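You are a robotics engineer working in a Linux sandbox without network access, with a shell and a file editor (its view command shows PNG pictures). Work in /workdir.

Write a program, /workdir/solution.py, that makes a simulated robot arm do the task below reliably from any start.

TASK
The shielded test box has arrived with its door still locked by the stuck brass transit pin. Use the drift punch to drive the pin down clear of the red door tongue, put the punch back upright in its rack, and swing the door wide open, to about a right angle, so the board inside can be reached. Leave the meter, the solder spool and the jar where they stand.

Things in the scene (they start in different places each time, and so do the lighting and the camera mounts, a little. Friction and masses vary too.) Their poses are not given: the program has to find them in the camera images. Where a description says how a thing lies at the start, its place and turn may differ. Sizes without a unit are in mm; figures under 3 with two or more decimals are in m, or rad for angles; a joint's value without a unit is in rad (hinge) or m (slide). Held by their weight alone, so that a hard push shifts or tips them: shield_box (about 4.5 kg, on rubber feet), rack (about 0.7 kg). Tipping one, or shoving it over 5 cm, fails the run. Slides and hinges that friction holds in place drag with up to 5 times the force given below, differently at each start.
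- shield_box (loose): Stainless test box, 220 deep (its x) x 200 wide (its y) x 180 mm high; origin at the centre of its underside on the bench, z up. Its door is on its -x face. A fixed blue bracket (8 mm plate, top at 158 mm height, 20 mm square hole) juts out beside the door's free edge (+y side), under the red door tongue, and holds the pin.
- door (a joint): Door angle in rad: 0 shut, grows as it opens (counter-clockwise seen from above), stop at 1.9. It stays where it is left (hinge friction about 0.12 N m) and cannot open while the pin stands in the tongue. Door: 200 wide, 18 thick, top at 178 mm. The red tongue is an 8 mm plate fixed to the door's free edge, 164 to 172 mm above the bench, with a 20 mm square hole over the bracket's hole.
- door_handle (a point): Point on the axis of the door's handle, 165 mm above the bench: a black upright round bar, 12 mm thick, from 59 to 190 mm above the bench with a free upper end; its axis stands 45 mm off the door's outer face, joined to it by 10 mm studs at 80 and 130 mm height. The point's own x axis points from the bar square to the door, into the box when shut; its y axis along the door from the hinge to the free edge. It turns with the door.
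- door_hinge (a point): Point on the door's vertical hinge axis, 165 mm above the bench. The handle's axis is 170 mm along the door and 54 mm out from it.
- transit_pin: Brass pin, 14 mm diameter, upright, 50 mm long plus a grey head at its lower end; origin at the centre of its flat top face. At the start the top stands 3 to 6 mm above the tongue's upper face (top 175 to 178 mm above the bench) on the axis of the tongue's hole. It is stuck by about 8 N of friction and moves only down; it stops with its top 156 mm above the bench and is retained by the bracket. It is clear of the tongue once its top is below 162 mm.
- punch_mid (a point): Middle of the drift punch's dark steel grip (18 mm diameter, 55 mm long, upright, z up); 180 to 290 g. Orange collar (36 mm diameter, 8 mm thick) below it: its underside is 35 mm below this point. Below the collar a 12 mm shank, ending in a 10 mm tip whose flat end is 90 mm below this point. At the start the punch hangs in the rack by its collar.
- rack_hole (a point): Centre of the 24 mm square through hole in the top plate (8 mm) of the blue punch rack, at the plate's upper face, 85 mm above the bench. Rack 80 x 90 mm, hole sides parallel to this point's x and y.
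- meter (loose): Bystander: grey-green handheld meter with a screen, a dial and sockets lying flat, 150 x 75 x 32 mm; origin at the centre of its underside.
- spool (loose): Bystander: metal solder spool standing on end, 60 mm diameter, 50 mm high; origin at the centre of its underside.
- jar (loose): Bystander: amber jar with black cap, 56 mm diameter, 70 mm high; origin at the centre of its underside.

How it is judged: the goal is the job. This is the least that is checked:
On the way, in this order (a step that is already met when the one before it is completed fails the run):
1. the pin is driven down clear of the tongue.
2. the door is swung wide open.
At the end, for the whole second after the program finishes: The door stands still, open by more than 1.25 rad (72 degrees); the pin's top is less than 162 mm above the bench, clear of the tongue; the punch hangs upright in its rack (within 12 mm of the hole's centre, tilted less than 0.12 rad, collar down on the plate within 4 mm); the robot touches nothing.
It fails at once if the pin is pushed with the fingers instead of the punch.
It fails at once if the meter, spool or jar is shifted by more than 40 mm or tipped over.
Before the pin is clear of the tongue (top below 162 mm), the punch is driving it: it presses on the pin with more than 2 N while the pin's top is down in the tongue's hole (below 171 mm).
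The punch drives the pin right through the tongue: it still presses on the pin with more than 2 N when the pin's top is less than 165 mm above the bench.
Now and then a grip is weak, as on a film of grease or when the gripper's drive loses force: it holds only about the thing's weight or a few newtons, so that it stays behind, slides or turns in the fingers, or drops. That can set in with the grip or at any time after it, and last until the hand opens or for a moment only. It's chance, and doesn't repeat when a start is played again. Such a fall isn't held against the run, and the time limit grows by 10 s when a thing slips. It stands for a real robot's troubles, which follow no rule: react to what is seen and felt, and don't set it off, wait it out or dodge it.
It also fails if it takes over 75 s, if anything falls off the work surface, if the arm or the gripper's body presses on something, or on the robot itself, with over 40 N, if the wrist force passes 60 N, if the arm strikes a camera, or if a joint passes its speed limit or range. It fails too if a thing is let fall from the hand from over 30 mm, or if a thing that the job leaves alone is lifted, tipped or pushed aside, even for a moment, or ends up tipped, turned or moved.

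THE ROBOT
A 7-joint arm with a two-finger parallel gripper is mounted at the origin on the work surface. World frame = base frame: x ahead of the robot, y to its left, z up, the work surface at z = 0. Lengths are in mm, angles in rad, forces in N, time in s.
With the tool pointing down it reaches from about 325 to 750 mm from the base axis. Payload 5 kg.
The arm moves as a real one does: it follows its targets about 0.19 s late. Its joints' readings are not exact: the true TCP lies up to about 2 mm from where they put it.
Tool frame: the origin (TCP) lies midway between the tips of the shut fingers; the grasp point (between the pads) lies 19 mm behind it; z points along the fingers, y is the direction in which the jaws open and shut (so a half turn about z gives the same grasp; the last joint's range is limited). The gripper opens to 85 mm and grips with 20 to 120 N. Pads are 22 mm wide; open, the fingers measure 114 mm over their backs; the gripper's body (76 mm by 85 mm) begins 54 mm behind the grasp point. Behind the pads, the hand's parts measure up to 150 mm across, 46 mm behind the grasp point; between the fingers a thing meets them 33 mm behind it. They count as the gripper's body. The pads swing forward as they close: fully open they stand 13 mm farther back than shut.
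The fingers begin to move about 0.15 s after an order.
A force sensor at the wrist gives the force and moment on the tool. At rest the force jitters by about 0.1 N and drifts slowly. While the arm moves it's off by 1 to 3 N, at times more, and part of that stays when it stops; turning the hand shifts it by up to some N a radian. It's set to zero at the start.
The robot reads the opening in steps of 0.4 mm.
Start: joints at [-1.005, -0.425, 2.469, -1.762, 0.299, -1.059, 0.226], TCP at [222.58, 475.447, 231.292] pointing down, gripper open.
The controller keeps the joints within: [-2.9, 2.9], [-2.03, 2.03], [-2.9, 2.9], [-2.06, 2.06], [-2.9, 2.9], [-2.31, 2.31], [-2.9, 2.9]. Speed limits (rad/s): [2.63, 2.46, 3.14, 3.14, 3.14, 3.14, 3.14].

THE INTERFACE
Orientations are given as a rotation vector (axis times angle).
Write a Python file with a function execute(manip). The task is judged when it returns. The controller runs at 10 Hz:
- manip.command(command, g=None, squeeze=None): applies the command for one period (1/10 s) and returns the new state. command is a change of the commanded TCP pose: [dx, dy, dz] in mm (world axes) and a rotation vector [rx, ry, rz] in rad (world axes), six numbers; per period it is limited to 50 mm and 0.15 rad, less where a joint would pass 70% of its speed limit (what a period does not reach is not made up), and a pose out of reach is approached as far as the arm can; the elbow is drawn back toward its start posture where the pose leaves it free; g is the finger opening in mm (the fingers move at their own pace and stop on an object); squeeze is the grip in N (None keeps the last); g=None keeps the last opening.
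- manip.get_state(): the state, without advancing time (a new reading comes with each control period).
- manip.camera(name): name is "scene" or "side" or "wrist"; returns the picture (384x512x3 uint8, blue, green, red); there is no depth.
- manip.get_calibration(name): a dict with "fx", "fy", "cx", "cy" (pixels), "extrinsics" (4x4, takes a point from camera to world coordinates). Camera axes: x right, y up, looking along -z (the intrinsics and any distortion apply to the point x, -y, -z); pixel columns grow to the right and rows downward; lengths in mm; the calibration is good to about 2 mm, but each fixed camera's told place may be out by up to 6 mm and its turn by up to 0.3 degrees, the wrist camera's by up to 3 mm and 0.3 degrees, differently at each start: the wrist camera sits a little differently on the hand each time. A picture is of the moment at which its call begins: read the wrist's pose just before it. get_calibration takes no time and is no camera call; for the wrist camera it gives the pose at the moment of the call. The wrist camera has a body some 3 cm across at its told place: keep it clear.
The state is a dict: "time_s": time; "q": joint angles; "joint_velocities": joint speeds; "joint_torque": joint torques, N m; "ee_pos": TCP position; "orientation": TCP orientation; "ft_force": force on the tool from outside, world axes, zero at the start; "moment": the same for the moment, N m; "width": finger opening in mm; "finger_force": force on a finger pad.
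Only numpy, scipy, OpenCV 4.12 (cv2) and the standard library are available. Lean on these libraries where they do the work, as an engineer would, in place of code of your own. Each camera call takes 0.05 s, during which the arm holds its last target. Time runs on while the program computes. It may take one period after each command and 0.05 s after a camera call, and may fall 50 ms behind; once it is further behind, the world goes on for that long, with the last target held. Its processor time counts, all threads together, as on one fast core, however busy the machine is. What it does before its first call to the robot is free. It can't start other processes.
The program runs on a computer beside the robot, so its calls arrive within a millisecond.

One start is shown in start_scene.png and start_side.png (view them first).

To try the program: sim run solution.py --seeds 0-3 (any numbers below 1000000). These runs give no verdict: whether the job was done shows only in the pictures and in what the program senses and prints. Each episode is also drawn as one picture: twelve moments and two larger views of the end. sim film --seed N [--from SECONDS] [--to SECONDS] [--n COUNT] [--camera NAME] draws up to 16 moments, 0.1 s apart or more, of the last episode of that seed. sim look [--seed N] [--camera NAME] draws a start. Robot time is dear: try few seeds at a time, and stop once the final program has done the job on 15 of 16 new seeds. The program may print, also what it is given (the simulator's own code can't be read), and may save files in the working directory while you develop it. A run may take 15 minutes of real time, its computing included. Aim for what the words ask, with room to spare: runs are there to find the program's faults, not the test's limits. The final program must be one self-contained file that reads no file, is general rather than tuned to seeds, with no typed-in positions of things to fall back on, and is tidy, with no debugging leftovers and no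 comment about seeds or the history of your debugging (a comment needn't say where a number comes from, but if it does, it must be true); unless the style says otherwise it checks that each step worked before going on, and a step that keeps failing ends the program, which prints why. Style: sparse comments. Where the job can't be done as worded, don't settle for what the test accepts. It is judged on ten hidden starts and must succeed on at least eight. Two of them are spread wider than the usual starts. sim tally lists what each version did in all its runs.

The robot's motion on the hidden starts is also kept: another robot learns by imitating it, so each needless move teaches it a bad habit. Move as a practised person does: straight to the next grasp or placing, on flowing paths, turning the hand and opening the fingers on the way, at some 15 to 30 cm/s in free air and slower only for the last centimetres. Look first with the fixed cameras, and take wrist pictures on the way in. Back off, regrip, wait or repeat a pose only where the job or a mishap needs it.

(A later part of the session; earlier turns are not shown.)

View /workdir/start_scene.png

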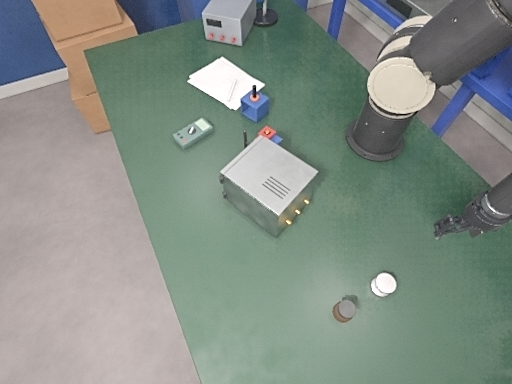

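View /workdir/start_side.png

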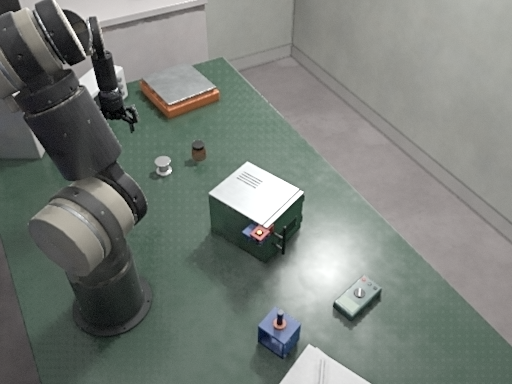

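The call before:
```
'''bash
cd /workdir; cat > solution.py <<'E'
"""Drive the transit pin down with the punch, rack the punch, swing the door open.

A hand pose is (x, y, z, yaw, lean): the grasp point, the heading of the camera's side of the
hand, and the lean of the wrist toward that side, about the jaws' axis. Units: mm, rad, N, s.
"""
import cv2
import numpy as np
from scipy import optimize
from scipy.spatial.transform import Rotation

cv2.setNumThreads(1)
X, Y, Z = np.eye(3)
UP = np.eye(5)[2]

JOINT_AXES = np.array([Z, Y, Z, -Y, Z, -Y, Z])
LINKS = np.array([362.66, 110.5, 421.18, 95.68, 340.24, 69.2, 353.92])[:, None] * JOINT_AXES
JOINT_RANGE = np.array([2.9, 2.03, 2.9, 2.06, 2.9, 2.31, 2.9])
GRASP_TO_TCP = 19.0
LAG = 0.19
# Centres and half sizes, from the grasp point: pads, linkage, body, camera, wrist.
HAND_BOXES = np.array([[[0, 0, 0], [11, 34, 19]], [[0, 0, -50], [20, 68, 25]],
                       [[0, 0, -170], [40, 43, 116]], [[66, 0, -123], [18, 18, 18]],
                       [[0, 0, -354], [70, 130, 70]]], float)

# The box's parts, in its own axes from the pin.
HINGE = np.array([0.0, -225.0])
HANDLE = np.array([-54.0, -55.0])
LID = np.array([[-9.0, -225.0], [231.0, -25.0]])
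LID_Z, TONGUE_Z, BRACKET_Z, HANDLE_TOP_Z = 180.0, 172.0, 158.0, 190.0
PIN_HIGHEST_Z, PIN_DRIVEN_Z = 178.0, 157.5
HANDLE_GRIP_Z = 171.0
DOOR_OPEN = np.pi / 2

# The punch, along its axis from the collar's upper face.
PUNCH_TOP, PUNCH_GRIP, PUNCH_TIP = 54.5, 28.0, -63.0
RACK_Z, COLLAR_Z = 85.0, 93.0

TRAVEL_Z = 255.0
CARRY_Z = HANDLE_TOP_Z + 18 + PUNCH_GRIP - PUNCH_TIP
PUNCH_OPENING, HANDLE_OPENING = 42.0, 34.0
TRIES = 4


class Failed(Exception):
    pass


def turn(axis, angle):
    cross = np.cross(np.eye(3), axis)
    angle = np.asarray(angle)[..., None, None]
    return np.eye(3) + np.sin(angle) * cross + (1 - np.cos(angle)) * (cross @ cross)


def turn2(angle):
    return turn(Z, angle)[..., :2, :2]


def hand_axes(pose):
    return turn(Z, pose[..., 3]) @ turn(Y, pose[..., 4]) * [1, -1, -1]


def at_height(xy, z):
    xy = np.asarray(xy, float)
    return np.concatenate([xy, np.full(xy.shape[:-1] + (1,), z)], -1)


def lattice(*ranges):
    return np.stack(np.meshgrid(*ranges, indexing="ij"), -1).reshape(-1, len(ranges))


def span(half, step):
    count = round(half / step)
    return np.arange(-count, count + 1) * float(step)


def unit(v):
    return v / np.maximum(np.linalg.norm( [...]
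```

```text
seed 7: ran (27.47 s, 0.12 s of it while the program computed)
  peaks : {'wrist_N': 16.21, 'joint_speed': 0.38}
seed 7 drawn, picture: /workdir/pics/film_18_7.png
1 run
{'box_yaw': np.float64(1.7258022078460034), 'door': 0.0, 'rack_turn': array([1.4 , 0.44]), 'pin_yaw': np.float64(1.3999999999999995), 'grip': array([ 517.33, -401.01,  121.36,    1.4 ,    0.44]), 'sol': array([ 394.91,  171.16,  518.22, -400.31,  517.55, -399.71,    0.32,    0.43,   -1.21,   -0.23]), 'seen': {'pin': 5, 'rack': 3, 'gripped': 0}}
0.32 take_punch [222.5 475.2 250. ] [ 0.7 -1.   2.5] [1.13 0.  ] F [0.1 0.1 0.1] 85.4 0
0.42 take_punch [222.8 474.4 250.4] [ 4.8 -6.3  4.6] [1.14 0.  ] F [-0.  -0.  -0.5] 79.7 0
0.52 take_punch [224.7 472.2 252.5] [ 12.9 -18.3   2.5] [1.14 0.01] F [-0.4  0.9  0.3] 66.2 0
0.62 take_punch [229.9 464.6 254. ] [ 22.3 -32.    1. ] [1.15 0.02] F [-0.8  1.2 -1. ] 51.6 0
0.72 take_punch [240.6 449.3 254.6] [ 27.7 -40.9   0.4] [1.16 0.04] F [-1.7  0.9 -0.1] 42.0 0
0.82 take_punch [255.6 428.6 255.4] [ 28.3 -44.8  -0.4] [1.16 0.05] F [0.5 0.5 0.3] 42.0 0
0.92 take_punch [271.6 405.6 256.1] [ 27.5 -46.5  -1.1] [1.17 0.06] F [ 0.1 -0.5 -0.6] 42.0 0
1.02 take_punch [287.2 381.6 256.3] [ 26.5 -47.5  -1.3] [1.18 0.08] F [-1.2 -0.8  0.5] 42.0 0
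1.12 take_punch [302.2 357.3 256.3] [ 25.5 -48.2  -1.3] [1.19 0.09] F [ 0.8 -0.1 -1.3] 42.0 0
1.22 take_punch [316.8 332.7 256.2] [ 24.6 -48.8  -1.2] [1.2 0.1] F [ 1.8 -0.1 -0.9] 42.0 0
1.32 take_punch [330.8 307.9 256.1] [ 23.6 -49.3  -1.1] [1.2  0.12] F [ 0.  -0.6  0.8] 42.0 0
1.42 take_punch [344.4 283.  256. ] [ 22.6 -49.9  -1. ] [1.21 0.13] F [-0.1 -1.  -1.5] 42.0 0
1.57 take_punch [362.6 247.5 255.8] [ 22.2 -52.9  -0.8] [1.22 0.15] F [ 0.5 -2.3  0.3] 42.0 0
1.67 take_punch [373.8 224.8 255.8] [ 22.2 -56.1  -0.8] [1.23 0.16] F [-2.2 -0.3  1.1] 42.0 0
1.77 take_punch [386.7 197.  255.6] [ 20.1 -54.4  -0.6] [1.24 0.18] F [ 0.9 -2.5  1. ] 42.0 0
1.92 take_punch [403.4 158.  255.6] [ 18.5 -54.7  -0.6] [1.25 0.2 ] F [ 0.8  0.1 -2.1] 42.0 0
2.02 take_punch [412.9 134.6 255.5] [ 18.4 -57.6  -0.5] [1.26 0.21] F [1.8 0.7 0.1] 42.0 0
2.12 take_punch [423.6 105.8 255.3] [ 16.6 -55.4  -0.3] [1.27 0.23] F [ 0.9 -1.3 -0.6] 42.0 0
2.27 take_punch [436.7  65.  255.1] [ 15.9 -54.7  -0.1] [1.28 0.25] F [-1.9  0.3 -0.1] 42.0 0
2.37 take_punch [444.9  41.8 255.3] [ 15.3 -58.4  -0.3] [1.29 0.26] F [-0.   1.7 -0.5] 42.0 0
2.47 take_punch [453.9  13.4 255.4] [ 13.4 -57.1  -0.4] [1.3  0.27] F [0.8 0.8 0.7] 42.0 0
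2.62 take_punch [463.9 -28.2 255. ] [ 13.  -56.4  -0. ] [1.31 0.29] F [ 0.3 -0.9  0.3] 42.0 0
2.72 take_punch [471.  -51.8 255.2] [ 11.7 -60.3  -0.2] [1.32 0.31] F [ 0.9 -0.3 -0. ] 42.0 0
2.82 take_punch [478.2 -80.5 255.4] [  9.8 -59.2  -0.4] [1.33 0.32] F [ 0.5 -0.1 -1.2] 42.0 0
2.92 take_punch [ 483.6 -110.6  255.2] [  9.1 -56.9  -0.2] [1.33 0.33] F [-1.8 -0.  -0.7] 42.0 0
3.02 take_punch [ 488.6 -138.7  255.1] [  8.3 -56.6  -0.1] [1.34 0.35] F [-0.5 -0.3 -0.2] 42.0 0
3.12 take_punch [ 493.3 -166.   255.1] [  7.3 -57.4  -0.1] [1.35 0.36] F [ 1.4 -1.6 -0.6] 42.0 0
3.22 take_punch [ 497.5 -193.5  255.1] [  6.3 -58.2  -0.1] [1.36 0.37] F [ 0.7 -0.5  0.7] 42.0 0
3.32 take_punch [ 501.1 -221.2  255.1] [  5.4 -58.7  -0.1] [1.37 0.39] F [-0.2 -0.3  0.1] 42.0 0
3.42 take_punch [ 504.1 -249.2  255.1] [  4.5 -59.3  -0.1] [1.38 0.4 ] F [-1.   0.6  1. ] 42.0 0
3.57 take_punch [ 506.4 -289.5  254.7] [  4.5 -61.6  -2.9] [1.39 0.42] F [-0.4  2.  -0.5] 42.0 0
3.67 take_punch [ 509.9 -314.1  254. ] [  1.7 -60.8 -10. ] [1.39 0.43] F [-0.1  1.2 -0.9] 42.0 0
3.77 take_punch [ 511.9 -342.9  250.3] [  0.  -46.9 -18.7] [1.4  0.44] F [0.2 0.3 0.4] 42.0 0
3.92 take_punch [ 508.2 -376.5  236.4] [  4.4 -20.1 -27.1] [1.4  0.44] F [-1.1 -2.   0.9] 42.0 0
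4.02 take_punch [ 510.2 -385.9  224.7] [  5.  -13.1 -30.3] [1.4  0.44] F [ 0.5 -0.3  0.3] 42.0 0
4.12 take_punch [ 513.5 -389.6  209.5] [  3.7 -11.3 -30.2] [1.4  0.44] F [-1.3 -1.8 -0.4] 42.0 0
4.27 take_punch [ 516.1 -393.2  186.9] [  1.2  -7.7 -30.1] [1.4  0.44] F [ 0.2 -0.  -0.6] 42.0 0
4.37 take_punch [ 518.  -393.7  172.5] [ -0.7  -7.  -30.3] [1.4  0.44] F [1.2 0.2 0.3] 42.0 0
4.47 take_punch [ 518.6 -393.3  156.5] [ -1.3  -7.4 -26. ] [1.4  0.44] F [ 0.9  0.4 -1. ] 42.0 0
4.62 take_punch [ 517.8 -393.3  136. ] [ -0.6  -7.4 -14.1] [1.4  0.44] F [-0.7  0.2 -1. ] 42.0 0
4.72 take_punch [ 517.9 -393.1  127.6] [-0.9 -7.6 -6.6] [1.4  0.44] F [0.2 0.1 0.2] 42.0 0
4.82 take_punch [ 518.1 -392.8  122.6] [-1.1 -7.9 -1.6] [1.4  0.44] F [-0.6  0.3  0.1] 42.0 0
4.92 take_punch [ 518.3 -392.4  120.6] [-1.3 -8.3  0.4] [1.4  0.44] F [-0.3 -0.3 -0.1] 42.0 0
5.02 take_punch [ 518.5 -392.5  120.4] [-1.5 -8.1  0.6] [1.4  0.44] F [-0.  -0.   0.4] 42.0 0
5.12 take_punch [ 518.5 -392.8  120.6] [-1.5 -7.9  0.4] [1.4  0.44] F [-0.1  0.   0.4] 42.0 0
5.22 take_punch [ 518.4 -392.6  120.2] [-1.4 -8.1  0.8] [1.4  0.44] F [-0.2 -0.2  0.2] 42.0 0
5.32 take_punch [ 518.1 -392.4  119.6] [-1.1 -8.2  1.4] [1.4  0.44] F [-0.4 -0.2 -0. ] 42.0 0
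5.42 take_punch [ 517.8 -392.5  119.3] [-0.8 -8.2  1.7] [1.4  0.44] F [-0.1  0.1  0. ] 42.0 0
5.52 take_punch [ 518.  -392.5  119.3] [-0.3 -0.8  0.1] [1.4  0.44] F [-0.1  0.2  0.2] 42.0 0
5.62 take_punch [ 518.3 -392.7  119.5] [-0.9 -4.   0.7] [1.4  0.44] F [-0.4 -0.  -0.1] 42.0 0
5.72 take_punch [ 519.2 -393.5  120. ] [-2.1 -6.5  0.9] [1.4  0.44] F [ 0.1  0.  -0.3] 42.0 0
5.82 take_punch [ 519.5 -396.2  120.5] [-2.4 -4.5  0.5] [1.4  0.44] F [-0.5 -0.1  0.2] 42.0 0
5.92 take_punch [ 518.1 -399.4  120.9] [-1.1 -1.3  0.1] [1.4  0.44] F [-0.4  0.  -0.2] 42.0 0
6.02 take_punch [ 517.2 -401.   121.1] [-0.2  0.3 -0.1] [1.4  0.44] F [-0.1 -0.2  0.1] 42.0 0
6.12 take_punch [ 517.2 -401.2  121.1] [-0.1  0.6 -0.1] [1.4  0.44] F [-0.2 -0.3 -0.1] 36.0 0
6.22 take_punch [ 517.1 -401.3  121.1] [-0.1  0.6 -0.1] [1.4  0.44] F [-0.2  0.1 -0.2] 21.4 0
6.32 take_punch [ 517.3 -401.2  121.4] [-0.3  0.5 -0.4] [1.4  0.44] F [-0.3 -0.5  1.2] 16.0 97
6.42 take_punch [ 517.3 -401.   121.4] [-0.3  0.4 -0.4] [1.4  0.44] F [-0.6 -1.1  4.5] 16.0 97
6.57 drive_pin [ 517.4 -401.   121.4] [-0.3  0.3  1.3] [1.4  0.44] F [-0.8 -1.2  4.7] 16.0 97
6.67 drive_pin [ 517.4 -400.7  121.5] [-0.4  0.  10.9] [1.4  0.44] F [ 0.2  0.3 -2.2] 16.0 97
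6.77 drive_pin [ 516.2 -400.7  125. ] [ 0.8  0.  27.5] [1.4  0.44] F [-0.  -0.4 -3.2] 16.0 97
6.87 drive_pin [ 515.5 -400.9  136.4] [ 1.5  0.2 40.8] [1.4  0.44] F [-0.6 -0.1 -3.3] 16.0 97
6.97 drive_pin [ 516.5 -400.9  156.7] [ 0.6  0.3 45.6] [1.4  0.44] F [-1.   0.  -1.6] 16.0 97
7.07 drive_pin [ 517.9 -400.4  181.3] [-1.4  2.1 45.9] [1.4  0.44] F [-1.   0.1 -2. ] 16.0 97
7.17 drive_pin [ 518.1 -399.5  206.8] [-3.6 10.6 45.5] [1.4  0.44] F [ 0.1 -0.6 -2.6] 16.0 97
7.27 drive_pin [ 516.  -396.   231.5] [-5.5 25.7 44.6] [1.4  0.44] F [ 0.9 -0.6 -1.4] 16.0 97
7.37 drive_pin [ 512.6 -386.   255.7] [-7.5 41.2 36.8] [1.4  0.44] F [ 0.5 -0.2 -2.4] 16.0 97
7.47 drive_pin [ 509.  -367.6  277.4] [-9.8 50.1 21.2] [1.4  0.44] F [ 0.3 -1.9 -1.9] 16.0 97
7.57 drive_pin [ 505.  -342.2  292. ] [-11.7  52.2   7. ] [1.4  0.44] F [ 0.4 -0.3 -0.3] 16.0 97
7.67 drive_pin [ 500.6 -314.   298.5] [-13.1  51.3   0.5] [1.4  0.44] F [ 0.3  1.5 -2.8] 16.0 97
7.77 drive_pin [ 495.1 -285.8  300.1] [-13.5  50.5  -1.1] [1.4  0.44] F [ 1.  -0.1 -2.2] 16.0 97
7.87 drive_pin [ 489.2 -258.3  300.2] [-13.5  50.4  -1.2] [1.4  0.44] F [ 1.   1.2 -1.4] 16.0 97
7.97 drive_pin [ 483.4 -231.4  300.4] [-13.5  50.8  -1.4] [1.4  0.44] F [-0.  -0.6 -0.7] 16.0 97
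8.07 drive_pin [ 477.5 -203.8  300.2] [-13.5  50.7  -1.2] [1.4  0.44] F [-1.1  0.7 -1.6] 16.0 97
8.17 drive_pin [ 471.7 -176.2  300. ] [-13.5  50.4  -1. ] [1.4  0.44] F [-1.4  0.4 -3.6] 16.0 97
8.27 drive_pin [ 465.8 -148.6  299.8] [-13.5  50.2  -0.8] [1.4  0.44] F [ 0.9 -0.5 -1.9] 16.0 97
8.37 drive_pin [ 460.  -121.1  299.7] [-13.5  50.   -0.7] [1.4  0.44] F [ 0.6 -0.6 -5. ] 16.0 97
8.47 drive_pin [454.  -93.6 299.6] [-13.5  49.9  -0.6] [1.4  0.44] F [ 0.2  1.2 -2.4] 16.0 97
8.57 drive_pin [448.1 -66.2 299.6] [-13.4  49.9  -0.6] [1.4  0.44] F [ 0.3  1.2 -2.2] 16.0 97
8.67 drive_pin [441.4 -39.3 299.3] [-12.5  50.4  -0.3] [1.4  0.44] F [ 0.6  0.2 -1.9] 16.0 97
8.77 drive_pin [435.5 -12.  299.4] [-12.5  50.5  -0.4] [1.4  0.44] F [-0.1 -1.5 -1.8] 16.0 97
8.87 drive_pin [429.7  15.3 299.6] [-12.6  50.6  -0.6] [1.4  0.44] F [ 0.7  0.1 -2.7] 16.0 97
8.97 drive_pin [423.9  42.3 299.9] [-12.6  51.   -0.9] [1.4  0.44] F [ 0.4  0.8 -2.2] 16.0 97
9.07 drive_pin [418.   69.6 300. ] [-12.6  50.9  -1. ] [1.4  0.44] F [-0.4  0.4 -2.7] 16.0 97
9.17 drive_pin [412.2  96.9 300.1] [-12.   48.   -1.1] [1.4  0.44] F [ 2.1 -0.2 -4. ] 16.0 97
9.32 drive_pin [404.6 132.9 299.9] [-9.  33.4 -1.2] [1.4  0.44] F [ 0.3  0.5 -2.2] 16.0 97
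9.42 drive_pin [400.4 149.6 299.5] [-5.7 20.6 -3.5] [1.4  0.44] F [-0.9  0.6 -2.7] 16.0 97
9.52 drive_pin [397.9 162.1 297.9] [-3.2  8.2 -7.8] [1.4  0.44] F [-0.3  0.8 -1.9] 16.0 97
9.67 drive_pin [395.5 169.  292.7] [ -0.9   1.2 -13. ] [1.4  0.44] F [-0.3  0.6 -1.8] 16.0 97
9.77 drive_pin [395.6 170.1 287.2] [ -1.   -0.1 -11.7] [1.4  0.44] F [ 0.3  0.2 -2.3] 16.0 97
9.87 drive_pin [395.2 169.7 280.7] [-0.6  0.3 -6.4] [1.4  0.44] F [ 0.3  0.6 -2.7] 16.0 97
10.02 drive_pin [395.  169.6 275.6] [-0.3  0.3 -1.2] [1.4  0.44] F [-0.   0.7 -2.5] 16.0 97
10.12 drive_pin [395.3 169.6 274.9] [-0.6  0.3 -0.5] [1.4  0.44] F [ 0.   0.1 -2.3] 16.0 97
10.22 drive_pin [395.3 169.9 274.6] [-0.6 -0.1 -1.9] [1.4  0.44] F [-0.4  0.4 -2.5] 16.0 97
10.37 drive_pin [395.1 170.3 273.6] [-0.4 -0.4 -2.4] [1.4  0.44] F [-0.3  0.  -2.2] 16.0 97
10.47 drive_pin [395.3 170.1 272.6] [-0.6 -0.2 -3. ] [1.4  0.44] F [ 0.1  0.1 -2.2] 16.0 97
10.57 drive_pin [395.3 169.9 271. ] [-0.6 -0.  -3.1] [1.4  0.44] F [-0.   0.1 -1.9] 16.0 97
10.67 drive_pin [395.3 169.8 269.4] [-0.6  0.  -3. ] [1.4  0.44] F [-0.1  0.3 -1.9] 16.0 97
10.82 drive_pin [395.3 169.7 267.4] [-0.6  0.1 -2.7] [1.4  0.44] F [-1.   0.7  5.8] 16.0 98
10.92 drive_pin [395.3 169.7 266.3] [-0.6  0.2 -3.1] [1.4  0.44] F [-1.1  0.7  5.7] 16.0 98
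11.02 drive_pin [395.3 169.7 264.8] [-0.6  0.1 -3.3] [1.4  0.44] F [-0.6  0.9  5.6] 16.0 98
11.12 drive_pin [395.3 169.8 263.3] [-0.6  0.1 -3.3] [1.4  0.44] F [-0.9  0.8  5.3] 16.0 98
11.27 drive_pin [395.3 169.7 261.1] [-0.6  0.1 -2.7] [1.4  0.44] F [-0.8  0.4  6. ] 16.0 98
11.37 drive_pin [395.3 169.7 259.9] [-0.6  0.1 -3.1] [1.4  0.44] F [-1.2  0.5  5.4] 16.0 98
11.47 drive_pin [395.3 169.8 258.4] [-0.6  0.1 -3.3] [1.4  0.44] F [-0.8  0.4  5.7] 16.0 98
11.57 drive_pin [395.3 169.8 256.8] [-0.6  0.1 -3.3] [1.4  0.44] F [-1.  -0.   5.4] 16.0 98
11.72 drive_pin [395.3 169.7 254.7] [-0.6  0.1 -2.6] [1.4  0.44] F [-0.7  0.1  5.9] 16.0 98
11.82 drive_pin [395.3 169.7 253.5] [-0.6  0.1 -2.6] [1.4  0.44] F [-1.2  0.5  5.6] 16.0 98
11.92 drive_pin [395.3 169.7 252.3] [-0.6  0.1 -2.4] [1.4  0.44] F [-0.9  0.7  5.8] 16.0 98
12.02 drive_pin [395.3 169.8 251.1] [-0.6  0.1 -2. ] [1.4  0.44] F [-0.9  0.8  5.4] 16.0 98
12.17 drive_pin [395.3 169.7 249.8] [-0.6  0.1 -1.4] [1.4  0.44] F [-0.6  0.7  5.3] 16.0 98
12.27 drive_pin [395.3 169.7 249.3] [-0.6  0.1 -1.2] [1.4  0.44] F [-0.8  0.7  5.2] 16.0 98
12.37 rack_punch [395.3 169.7 248.8] [-0.6  0.1  1.3] [1.4  0.44] F [-1.   0.8  5.2] 16.0 98
12.47 rack_punch [395.5 169.7 249. ] [-0.8  0.2 12.3] [1.4  0.44] F [-0.2  0.5 -3. ] 16.0 98
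12.57 rack_punch [395.  168.2 254. ] [-0.3  1.7 25.7] [1.4  0.44] F [-0.3 -0.5 -3.7] 16.0 97
12.67 rack_punch [395.5 168.2 266.3] [-0.7  1.2 28. ] [1.4  0.44] F [-0.2  0.8 -3.5] 16.0 97
12.77 rack_punch [395.8 169.1 281.2] [ 0.1 -4.8 17.7] [1.4  0.44] F [-0.5  0.6 -1.8] 16.0 97
12.92 rack_punch [396.3 166.9 295.2] [  4.8 -26.6   3.8] [1.4  0.44] F [-1.5  1.1 -1.5] 16.0 97
13.02 rack_punch [398.7 156.3 297.9] [  7.8 -41.4   1.1] [1.4  0.44] F [ 0.6  2.  -1.9] 16.0 97
13.12 rack_punch [403.  135.  298.4] [  9.5 -47.5   0.6] [1.4  0.44] F [-1.   0.6 -1.5] 16.0 97
13.22 rack_punch [408.5 109.9 299.1] [  9.9 -49.7  -0.1] [1.4  0.44] F [-0.4  0.1 -3.5] 16.0 97
13.32 rack_punch [414.3  83.5 299.4] [ 10.  -50.6  -0.4] [1.4  0.44] F [ 1.2 -1.4 -3.8] 16.0 97
13.47 rack_punch [422.1  45.7 299.4] [ 11.  -53.9  -0.4] [1.4  0.44] F [ 0.1 -0.7 -3.1] 16.0 97
13.57 rack_punch [428.7  21.4 299.4] [ 10.4 -57.   -0.4] [1.4  0.44] F [ 0.   0.3 -2.8] 16.0 97
13.67 rack_punch [434.9  -8.5 299.2] [ 10.  -54.5  -0.2] [1.4  0.44] F [-0.5 -1.4 -3.7] 16.0 97
13.77 rack_punch [440.9 -37.9 299.3] [  9.9 -52.4  -0.3] [1.4  0.44] F [ 0.6 -1.2 -2.5] 16.0 97
13.87 rack_punch [446.9 -66.  299.3] [  9.9 -51.7  -0.3] [1.4  0.44] F [-0.5  0.1 -4. ] 16.0 97
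14.02 rack_punch [ 453.5 -105.5  298.9] [ 12.1 -53.3   0.1] [1.4  0.44] F [-0.8 -0.9 -3.3] 16.0 97
14.12 rack_punch [ 460.4 -129.1  299.1] [ 11.1 -57.   -0.1] [1.4  0.44] F [-0.7  1.8 -2.2] 16.0 97
14.22 rack_punch [ 467.3 -158.2  299.2] [ 10.1 -55.3  -0.2] [1.4  0.44] F [-1.8  0.8 -1.4] 16.0 97
14.32 rack_punch [ 472.4 -188.9  299.3] [ 10.9 -52.   -0.3] [1.4  0.44] F [-0.8 -0.3 -3.1] 16.0 97
14.42 rack_punch [ 478.  -217.4  299.5] [ 11.2 -50.8  -0.5] [1.4  0.44] F [ 0.   0.5 -3. ] 16.0 97
14.57 rack_punch [ 485.2 -257.3  299.6] [ 12.9 -52.   -0.7] [1.4  0.44] F [ 0.1  0.6 -3.4] 16.0 97
14.67 rack_punch [ 492.4 -280.5  300. ] [ 11.6 -56.1  -3.8] [1.4  0.44] F [-0.4  1.6 -2.8] 16.0 98
14.77 rack_punch [ 500.4 -309.3  299.5] [  9.4 -53.9 -12.3] [1.4  0.44] F [ 0.3  0.5 -1.9] 16.0 98
14.87 rack_punch [ 504.7 -340.   294.7] [  9.7 -44.7 -23.8] [1.4  0.44] F [0.7 0.9 0.7] 16.0 98
14.97 rack_punch [ 508.6 -366.8  284.2] [  8.4 -30.4 -34.4] [1.4  0.44] F [-0.1 -1.2  0.1] 16.0 97
15.12 rack_punch [ 510.9 -394.2  258.8] [  7.1  -7.4 -41.4] [1.4  0.44] F [ 0.3 -1.2 -1.3] 16.0 97
15.22 rack_punch [ 513.9 -401.7  239.9] [  4.1   0.  -39.7] [1.4  0.44] F [ 1.5 -0.4 -1.5] 16.0 97
15.32 rack_punch [ 515.7 -403.6  218.5] [  2.3   2.  -28.4] [1.4  0.44] F [ 1.  -0.6 -1.9] 16.0 97
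15.42 rack_punch [ 515.7 -403.9  201.3] [  2.3   2.3 -14.7] [1.4  0.44] F [-0.   0.5 -3.2] 16.0 97
15.52 rack_punch [ 516.1 -403.5  191.3] [ 2.   1.9 -4.9] [1.4  0.44] F [-0.5  0.6 -3.1] 16.0 97
15.67 rack_punch [ 517.8 -402.6  187.9] [ 0.2  0.9 -1.5] [1.4  0.44] F [-0.3 -0.4 -2.6] 16.0 97
15.77 rack_punch [ 518.9 -401.7  188. ] [-0.9  0.1 -2. ] [1.4  0.44] F [ 0.1  0.  -2.1] 16.0 97
15.87 rack_punch [ 519.4 -401.4  188. ] [-1.4 -0.2 -4.6] [1.4  0.44] F [-0.5  0.4 -1.9] 16.0 97
15.97 rack_punch [ 519.5 -401.3  186.7] [-1.5 -0.3 -9.1] [1.4  0.44] F [-0.6 -0.3 -1.8] 16.0 97
16.07 rack_punch [ 519.5 -401.4  182.9] [ -1.5  -0.2 -14.1] [1.4  0.44] F [-0.7 -0.2 -1.8] 16.0 97
16.17 rack_punch [ 519.6 -401.3  176.3] [ -1.6  -0.3 -17.5] [1.4  0.44] F [-1.2  0.7 -0.9] 16.0 97
16.27 rack_punch [ 519.4 -400.9  167. ] [ -1.4  -0.7 -18.2] [1.4  0.44] F [ 0.1  0.9 -3.2] 16.0 97
16.37 rack_punch [ 518.8 -401.2  156.9] [ -0.8  -0.4 -17.9] [1.4  0.44] F [-0.7 -0.1 -3.2] 16.0 97
16.47 rack_punch [ 518.3 -401.7  146.9] [ -0.3   0.  -16.5] [1.4  0.44] F [-0.1 -0.6 -1.3] 16.0 97
16.57 rack_punch [ 518.1 -401.8  137.7] [ -0.1   0.2 -12.8] [1.4  0.44] F [ 0.3  0.4 -2. ] 16.0 97
16.67 rack_punch [ 518.  -401.8  130.2] [-0.   0.2 -7.5] [1.4  0.44] F [ 0.5  0.5 -2.2] 16.0 97
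16.77 rack_punch [ 517.9 -401.8  125.3] [ 0.1  0.2 -3. ] [1.4  0.44] F [ 0.1 -0.1 -3.2] 16.0 97
16.87 rack_punch [ 518.2 -401.7  123.4] [-0.2  0.1 -1. ] [1.4  0.44] F [ 0.1 -0.3 -2.7] 16.0 97
16.97 rack_punch [ 518.7 -401.4  122.9] [-0.7 -0.2 -0.5] [1.4  0.44] F [-0.1  0.1 -2.4] 16.0 97
17.07 rack_punch [ 518.7 -401.5  123. ] [-0.7 -0.1 -0.6] [1.4  0.44] F [-0.2  0.  -0.2] 21.7 0
17.17 rack_punch [ 518.5 -402.   123.2] [-0.5  0.4 -0.9] [1.4  0.44] F [-0.1 -0.4  0.1] 33.8 0
17.27 open_door [ 518.3 -402.   123. ] [-0.3  0.4  1. ] [1.4  0.44] F [ 0.1 -0.1 -0.2] 34.2 0
17.37 open_door [ 518.3 -401.8  123.1] [-0.3  0.2 10.7] [1.4  0.44] F [ 0.2 -0.  -0. ] 34.2 0
17.47 open_door [ 517.  -402.   126.5] [ 1.   0.3 27.3] [1.4  0.44] F [-0.  -0.8 -1.7] 34.2 0
17.57 open_door [ 516.4 -402.   137.8] [ 1.6  0.4 40.8] [1.4  0.44] F [-0.3  0.  -2. ] 34.2 0
17.67 open_door [ 517.4 -402.   158. ] [ 0.6  0.8 45.4] [1.4  0.44] F [ 0.5  0.1 -0.2] 34.2 0
17.77 open_door [ 518.7 -401.4  182.5] [-1.4  5.3 41. ] [1.39 0.44] F [0.8 0.8 0. ] 34.2 0
17.87 open_door [ 519.1 -399.1  206.2] [-3.3 17.  27.1] [1.36 0.43] F [-0.1 -0.6 -1.1] 34.2 0
17.97 open_door [ 518.  -392.7  224.2] [-4.8 33.1 10.8] [1.32 0.41] F [ 1.9 -1.1  1. ] 34.2 0
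18.07 open_door [ 515.9 -378.2  233.3] [-5.9 45.9  1.7] [1.27 0.4 ] F [ 0.5 -0.9  0.8] 34.2 0
18.17 open_door [ 514.4 -356.2  236.3] [-7.5 51.8 -1.3] [1.22 0.38] F [ 0.5  0.4 -0.3] 34.2 0
18.27 open_door [ 512.  -330.1  236.5] [-8.3 53.5 -1.5] [1.16 0.36] F [ 0.9 -1.1  0.7] 34.2 0
18.37 open_door [ 509.6 -302.7  236.6] [-9.1 53.9 -1.6] [1.11 0.34] F [-1.2  1.1 -0.5] 34.2 0
18.47 open_door [ 506.8 -275.2  236.8] [-9.5 54.3 -1.8] [1.06 0.32] F [-0.9  0.8  0.8] 34.2 0
18.57 open_door [ 503.9 -247.9  237. ] [-9.7 54.7 -2. ] [1.   0.31] F [-1.5  0.8 -0.2] 34.2 0
18.67 open_door [ 500.8 -220.5  237.1] [-9.9 55.2 -2.1] [0.95 0.29] F [ 1.3  0.7 -1.7] 34.2 0
18.77 open_door [ 497.8 -193.1  237.2] [-10.   55.6  -2.2] [0.9  0.27] F [ 0.5 -1.  -0.6] 34.2 0
18.87 open_door [ 494.6 -165.7  237.3] [-10.   56.1  -2.3] [0.85 0.25] F [ 1.2 -0.2  2.2] 34.2 0
18.97 open_door [ 491.5 -138.3  237.3] [-10.1  56.5  -2.3] [0.79 0.23] F [ 0.4 -0.6  0.3] 34.2 0
19.07 open_door [ 488.3 -110.9  237.4] [-10.1  56.9  -2.4] [0.74 0.22] F [ 1.3  0.1 -0.3] 34.2 0
19.17 open_door [485.1 -83.4 237.5] [-10.   57.2  -2.5] [0.69 0.2 ] F [ 2.1 -1.2 -0.6] 34.2 0
19.27 open_door [481.8 -56.  237.6] [-10.   57.6  -2.6] [0.64 0.18] F [-0.3 -1.1  1.1] 34.2 0
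19.37 open_door [478.4 -28.4 237.8] [-9.7 57.9 -2.8] [0.58 0.16] F [ 0.  -0.4 -1.2] 34.2 0
19.47 open_door [474.5  -0.9 237.9] [-9.  58.2 -2.9] [0.53 0.14] F [-1.3 -0.9  0.2] 34.2 0
19.57 open_door [471.2  26.7 238. ] [-8.9 57.9 -3. ] [0.48 0.13] F [-0.1  0.4  0.1] 34.2 0
19.72 open_door [466.3  65.3 238.2] [-7.5 49.9 -3.4] [0.42 0.11] F [ 0.6 -0.3  0.1] 34.2 0
19.82 open_door [463.5  86.8 238.1] [-5.7 37.5 -5.4] [0.4 0.1] F [-0.3  0.3  0.6] 34.2 0
19.92 open_door [461.2 105.5 237.4] [ -3.6  20.8 -10.4] [0.4 0.1] F [-0.2  1.4 -0.1] 34.2 0
20.07 open_door [459.1 118.7 232.3] [ -1.5   7.6 -20.7] [0.4 0.1] F [0.1 0.7 0.2] 34.2 0
20.17 open_door [459.3 119.9 224.4] [ -1.7   6.4 -24.8] [0.4 0.1] F [1.1 0.7 1.5] 34.2 0
20.27 open_door [458.9 119.  212.3] [ -1.3   7.3 -24.3] [0.4 0.1] F [-0.   0.9  0.3] 34.2 0
20.42 open_door [458.5 116.9 194.8] [ -0.9   9.4 -19.6] [0.4 0.1] F [-0.5  0.7 -0.3] 34.2 0
20.52 open_door [459.  117.3 186. ] [ -1.4   9.  -14.3] [0.4 0.1] F [-0.2 -0.5 -0.1] 34.2 0
20.62 open_door [458.5 118.2 178.4] [-0.9  8.1 -7.4] [0.4 0.1] F [ 0.  -0.9 -0.7] 34.2 0
20.72 open_door [458.3 118.3 174.6] [-0.7  8.  -3.6] [0.4 0.1] F [-0.4 -0.3 -0.4] 34.2 0
20.82 open_door [458.6 118.7 173.6] [-1.1  7.6 -2.6] [0.4 0.1] F [ 0.  -0.1  0.5] 34.2 0
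20.92 open_door [458.6 119.6 173.3] [-1.   6.7 -2.3] [0.4 0.1] F [-0.2  0.2  0.2] 34.2 0
21.02 open_door [458.6 119.9 173.3] [-1.   6.4 -2.3] [0.4 0.1] F [-0.   0.1 -0.1] 34.2 0
21.12 open_door [458.6 119.7 173.2] [-1.   6.6 -2.2] [0.4 0.1] F [-0.2 -0.1 -0. ] 34.2 0
21.22 open_door [458.6 119.4 173. ] [-1.   6.9 -2. ] [0.4 0.1] F [-0.1 -0.3  0.2] 34.2 0
21.32 open_door [458.6 119.2 172.9] [-1.   7.1 -1.9] [0.4 0.1] F [-0.1 -0.3  0.1] 34.2 0
21.42 open_door [458.6 119.1 172.9] [-0.1  0.9 -0.2] [0.4 0.1] F [-0.  -0.3  0.1] 34.2 0
21.52 open_door [458.5 119.5 172.8] [-0.6  3.9 -1. ] [0.4 0.1] F [-0.1 -0.1  0.1] 34.2 0
21.62 open_door [458.3 120.4 172.4] [-0.7  5.6 -1.3] [0.4 0.1] F [-0.1 -0.6 -0.6] 34.2 0
21.72 open_door [457.7 122.5 171.7] [-0.1  3.8 -0.7] [0.4 0.1] F [-0.1 -0.8 -0.2] 34.2 0
21.82 open_door [457.4 124.9 171.2] [ 0.2  1.4 -0.2] [0.4 0.1] F [ 0.1 -0.5 -0.2] 34.2 0
21.92 open_door [457.3 125.8 170.9] [0.3 0.5 0.1] [0.4 0.1] F [ 0.1 -0.1 -0. ] 34.2 0
22.02 open_door [457.3 126.1 170.7] [0.2 0.2 0.3] [0.4 0.1] F [ 0.  -0.1 -0. ] 28.1 0
22.12 open_door [457.4 126.5 170.8] [ 0.2 -0.2  0.2] [0.4 0.1] F [ 0.3 -0.5 -0.2] 13.2 0
22.22 open_door [457.5 126.6 171. ] [ 0.1 -0.2  0. ] [0.4 0.1] F [-1.2 -4.1 -5.3] 11.0 25
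22.32 open_door [457.5 126.6 171. ] [ 0.1 -0.3 -0. ] [0.4 0.1] F [-2.7 -4.  -8.3] 11.0 25
22.42 open_door [457.5 126.5 171. ] [ 0.1 -0.5 -0.2] [0.4 0.1] F [-3.2 -2.  -6.4] 11.0 25
22.52 open_door [457.6 126.4 170.9] [ 0.9 -2.1 -0.2] [0.41 0.1 ] F [-4.5 -0.1 -2.7] 11.0 25
22.62 open_door [458.  125.6 170.8] [ 2.7 -5.6 -0.2] [0.44 0.1 ] F [-4.9 -0.6  2.4] 11.0 26
22.72 open_door [459.2 123.1 170.7] [  5.6 -10.5   0. ] [0.49 0.1 ] F [-2.8  0.7  8.5] 11.0 27
22.82 open_door [461.9 118.1 170.6] [  9.6 -15.6   0.3] [0.55 0.1 ] F [-1.2  2.6 11.5] 11.0 27
22.92 open_door [466.4 110.9 170.7] [ 14.3 -20.3   0.4] [0.64 0.1 ] F [-1.7  2.4  6.3] 11.0 26
23.02 open_door [473.1 101.2 170.9] [ 18.9 -22.8   0.4] [0.73 0.1 ] F [-3.1  0.2 -2.7] 11.0 26
23.12 open_door [482.2  90.1 171.1] [ 22.4 -23.    0.1] [0.83 0.1 ] F [-3.1  1.3 -9.9] 11.0 25
23.22 open_door [493.2  78.5 171.2] [ 25.  -21.5  -0.2] [0.92 0.1 ] F [ -2.3   2.4 -12.5] 11.0 25
23.32 open_door [506.1  67.5 171.3] [ 26.7 -19.1  -0.5] [1.02 0.1 ] F [ -4.2  -1.  -16.3] 11.0 24
23.42 open_door [519.7  57.7 171.3] [ 28.3 -16.7  -0.8] [1.11 0.1 ] F [ -2.6  -0.8 -15.3] 11.0 24
23.52 open_door [534.2  49.2 171.2] [ 29.7 -13.9  -1. ] [1.21 0.1 ] F [-2.2 -0.7 -9.1] 11.0 25
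23.62 open_door [549.6  42.  171. ] [ 30.7 -11.   -1.1] [1.3 0.1] F [-2.1 -0.8 -1.5] 11.0 26
23.72 open_door [565.5  36.4 170.9] [31.5 -8.1 -1. ] [1.4 0.1] F [-3.3 -0.1  1.6] 11.0 26
23.82 open_door [581.8  32.3 170.9] [32.1 -5.  -0.9] [1.49 0.1 ] F [-2.2  1.4  2.3] 11.0 26
23.92 open_door [598.4  29.7 170.9] [32.5 -1.9 -0.9] [1.59 0.1 ] F [-2.3  0.1  2.4] 11.0 26
24.02 open_door [615.1  28.8 170.9] [32.6  1.2 -0.8] [1.68 0.1 ] F [-2.  -0.3  3. ] 11.0 26
24.12 open_door [631.7  29.3 170.9] [31.7  4.1 -0.8] [1.77 0.1 ] F [-1.4 -1.6  3.7] 11.0 26
24.22 open_door [647.9  31.3 170.9] [28.7  6.2 -0.7] [1.85 0.1 ] F [-1.7 -1.2  5.8] 11.0 26
24.32 open_door [662.7  34.4 170.7] [23.6  6.9 -0.4] [1.91 0.1 ] F [-1.9  1.  10.6] 11.0 27
24.42 open_door [674.9  37.9 170.4] [17.5  6.3  0.2] [1.95 0.1 ] F [-1.8  2.6 13.8] 11.0 27
24.52 open_door [683.9  40.9 170.1] [11.5  4.7  0.7] [1.96 0.1 ] F [-1.7  0.7 14.4] 11.0 27
24.62 open_door [689.7  43.2 170. ] [6.6 2.9 1.1] [1.97 0.1 ] F [-2.2  1.1 14.7] 11.0 27
24.72 open_door [692.8  45.  170.4] [3.5 1.2 1. ] [1.97 0.1 ] F [-1.9  0.7 14. ] 11.0 27
24.82 open_door [693.7  45.5 170.8] [2.6 0.7 1. ] [1.97 0.1 ] F [-3.3  4.1  4.2] 11.0 26
24.92 open_door [693.8  45.8 171.2] [2.5 0.5 0.6] [1.97 0.1 ] F [-1.6  1.7 -5.2] 11.0 25
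25.02 open_door [693.7  45.9 171.5] [2.5 0.4 0.2] [1.97 0.1 ] F [ -0.   -2.  -11.8] 11.0 25
25.12 open_door [693.7  46.  171.5] [2.5 0.3 0.1] [1.97 0.1 ] F [  1.1  -5.4 -11.7] 11.0 25
25.22 open_door [693.9  46.5 171.6] [ 2.3 -0.2  0.1] [1.97 0.1 ] F [-0.2 -0.7 -0.2] 17.1 0
25.32 open_door [694.2  47.4 172. ] [ 2.  -1.  -0.3] [1.97 0.1 ] F [-0.1  0.   0.1] 32.0 0
25.42 open_door [694.1  47.6 172.2] [ 2.1 -1.3  1. ] [1.97 0.1 ] F [-0.  -0.   0.2] 33.8 0
25.52 open_door [693.7  47.3 172.6] [ 2.5 -1.   9.6] [1.97 0.1 ] F [-0.   0.3  0.2] 34.2 0
25.62 open_door [693.1  46.9 175.7] [ 3.1 -0.6 23.8] [1.97 0.1 ] F [-0.2 -0.7 -0.6] 34.2 0
25.72 open_door [692.9  46.8 185.5] [ 3.4 -0.4 33.5] [1.97 0.1 ] F [-0.4 -0.1 -1. ] 34.2 0
25.82 open_door [693.6  47.1 202.3] [ 2.7 -0.8 29.9] [1.97 0.1 ] F [-0.5  0.3 -0.8] 34.2 0
25.92 open_door [694.5  47.5 220.3] [ 1.7 -1.2 16.3] [1.97 0.1 ] F [-0.1  0.3  0.1] 34.2 0
26.02 open_door [695.   47.6 232.4] [ 1.2 -1.3  4.3] [1.97 0.1 ] F [ 0.4  0.  -0.3] 34.2 0
```

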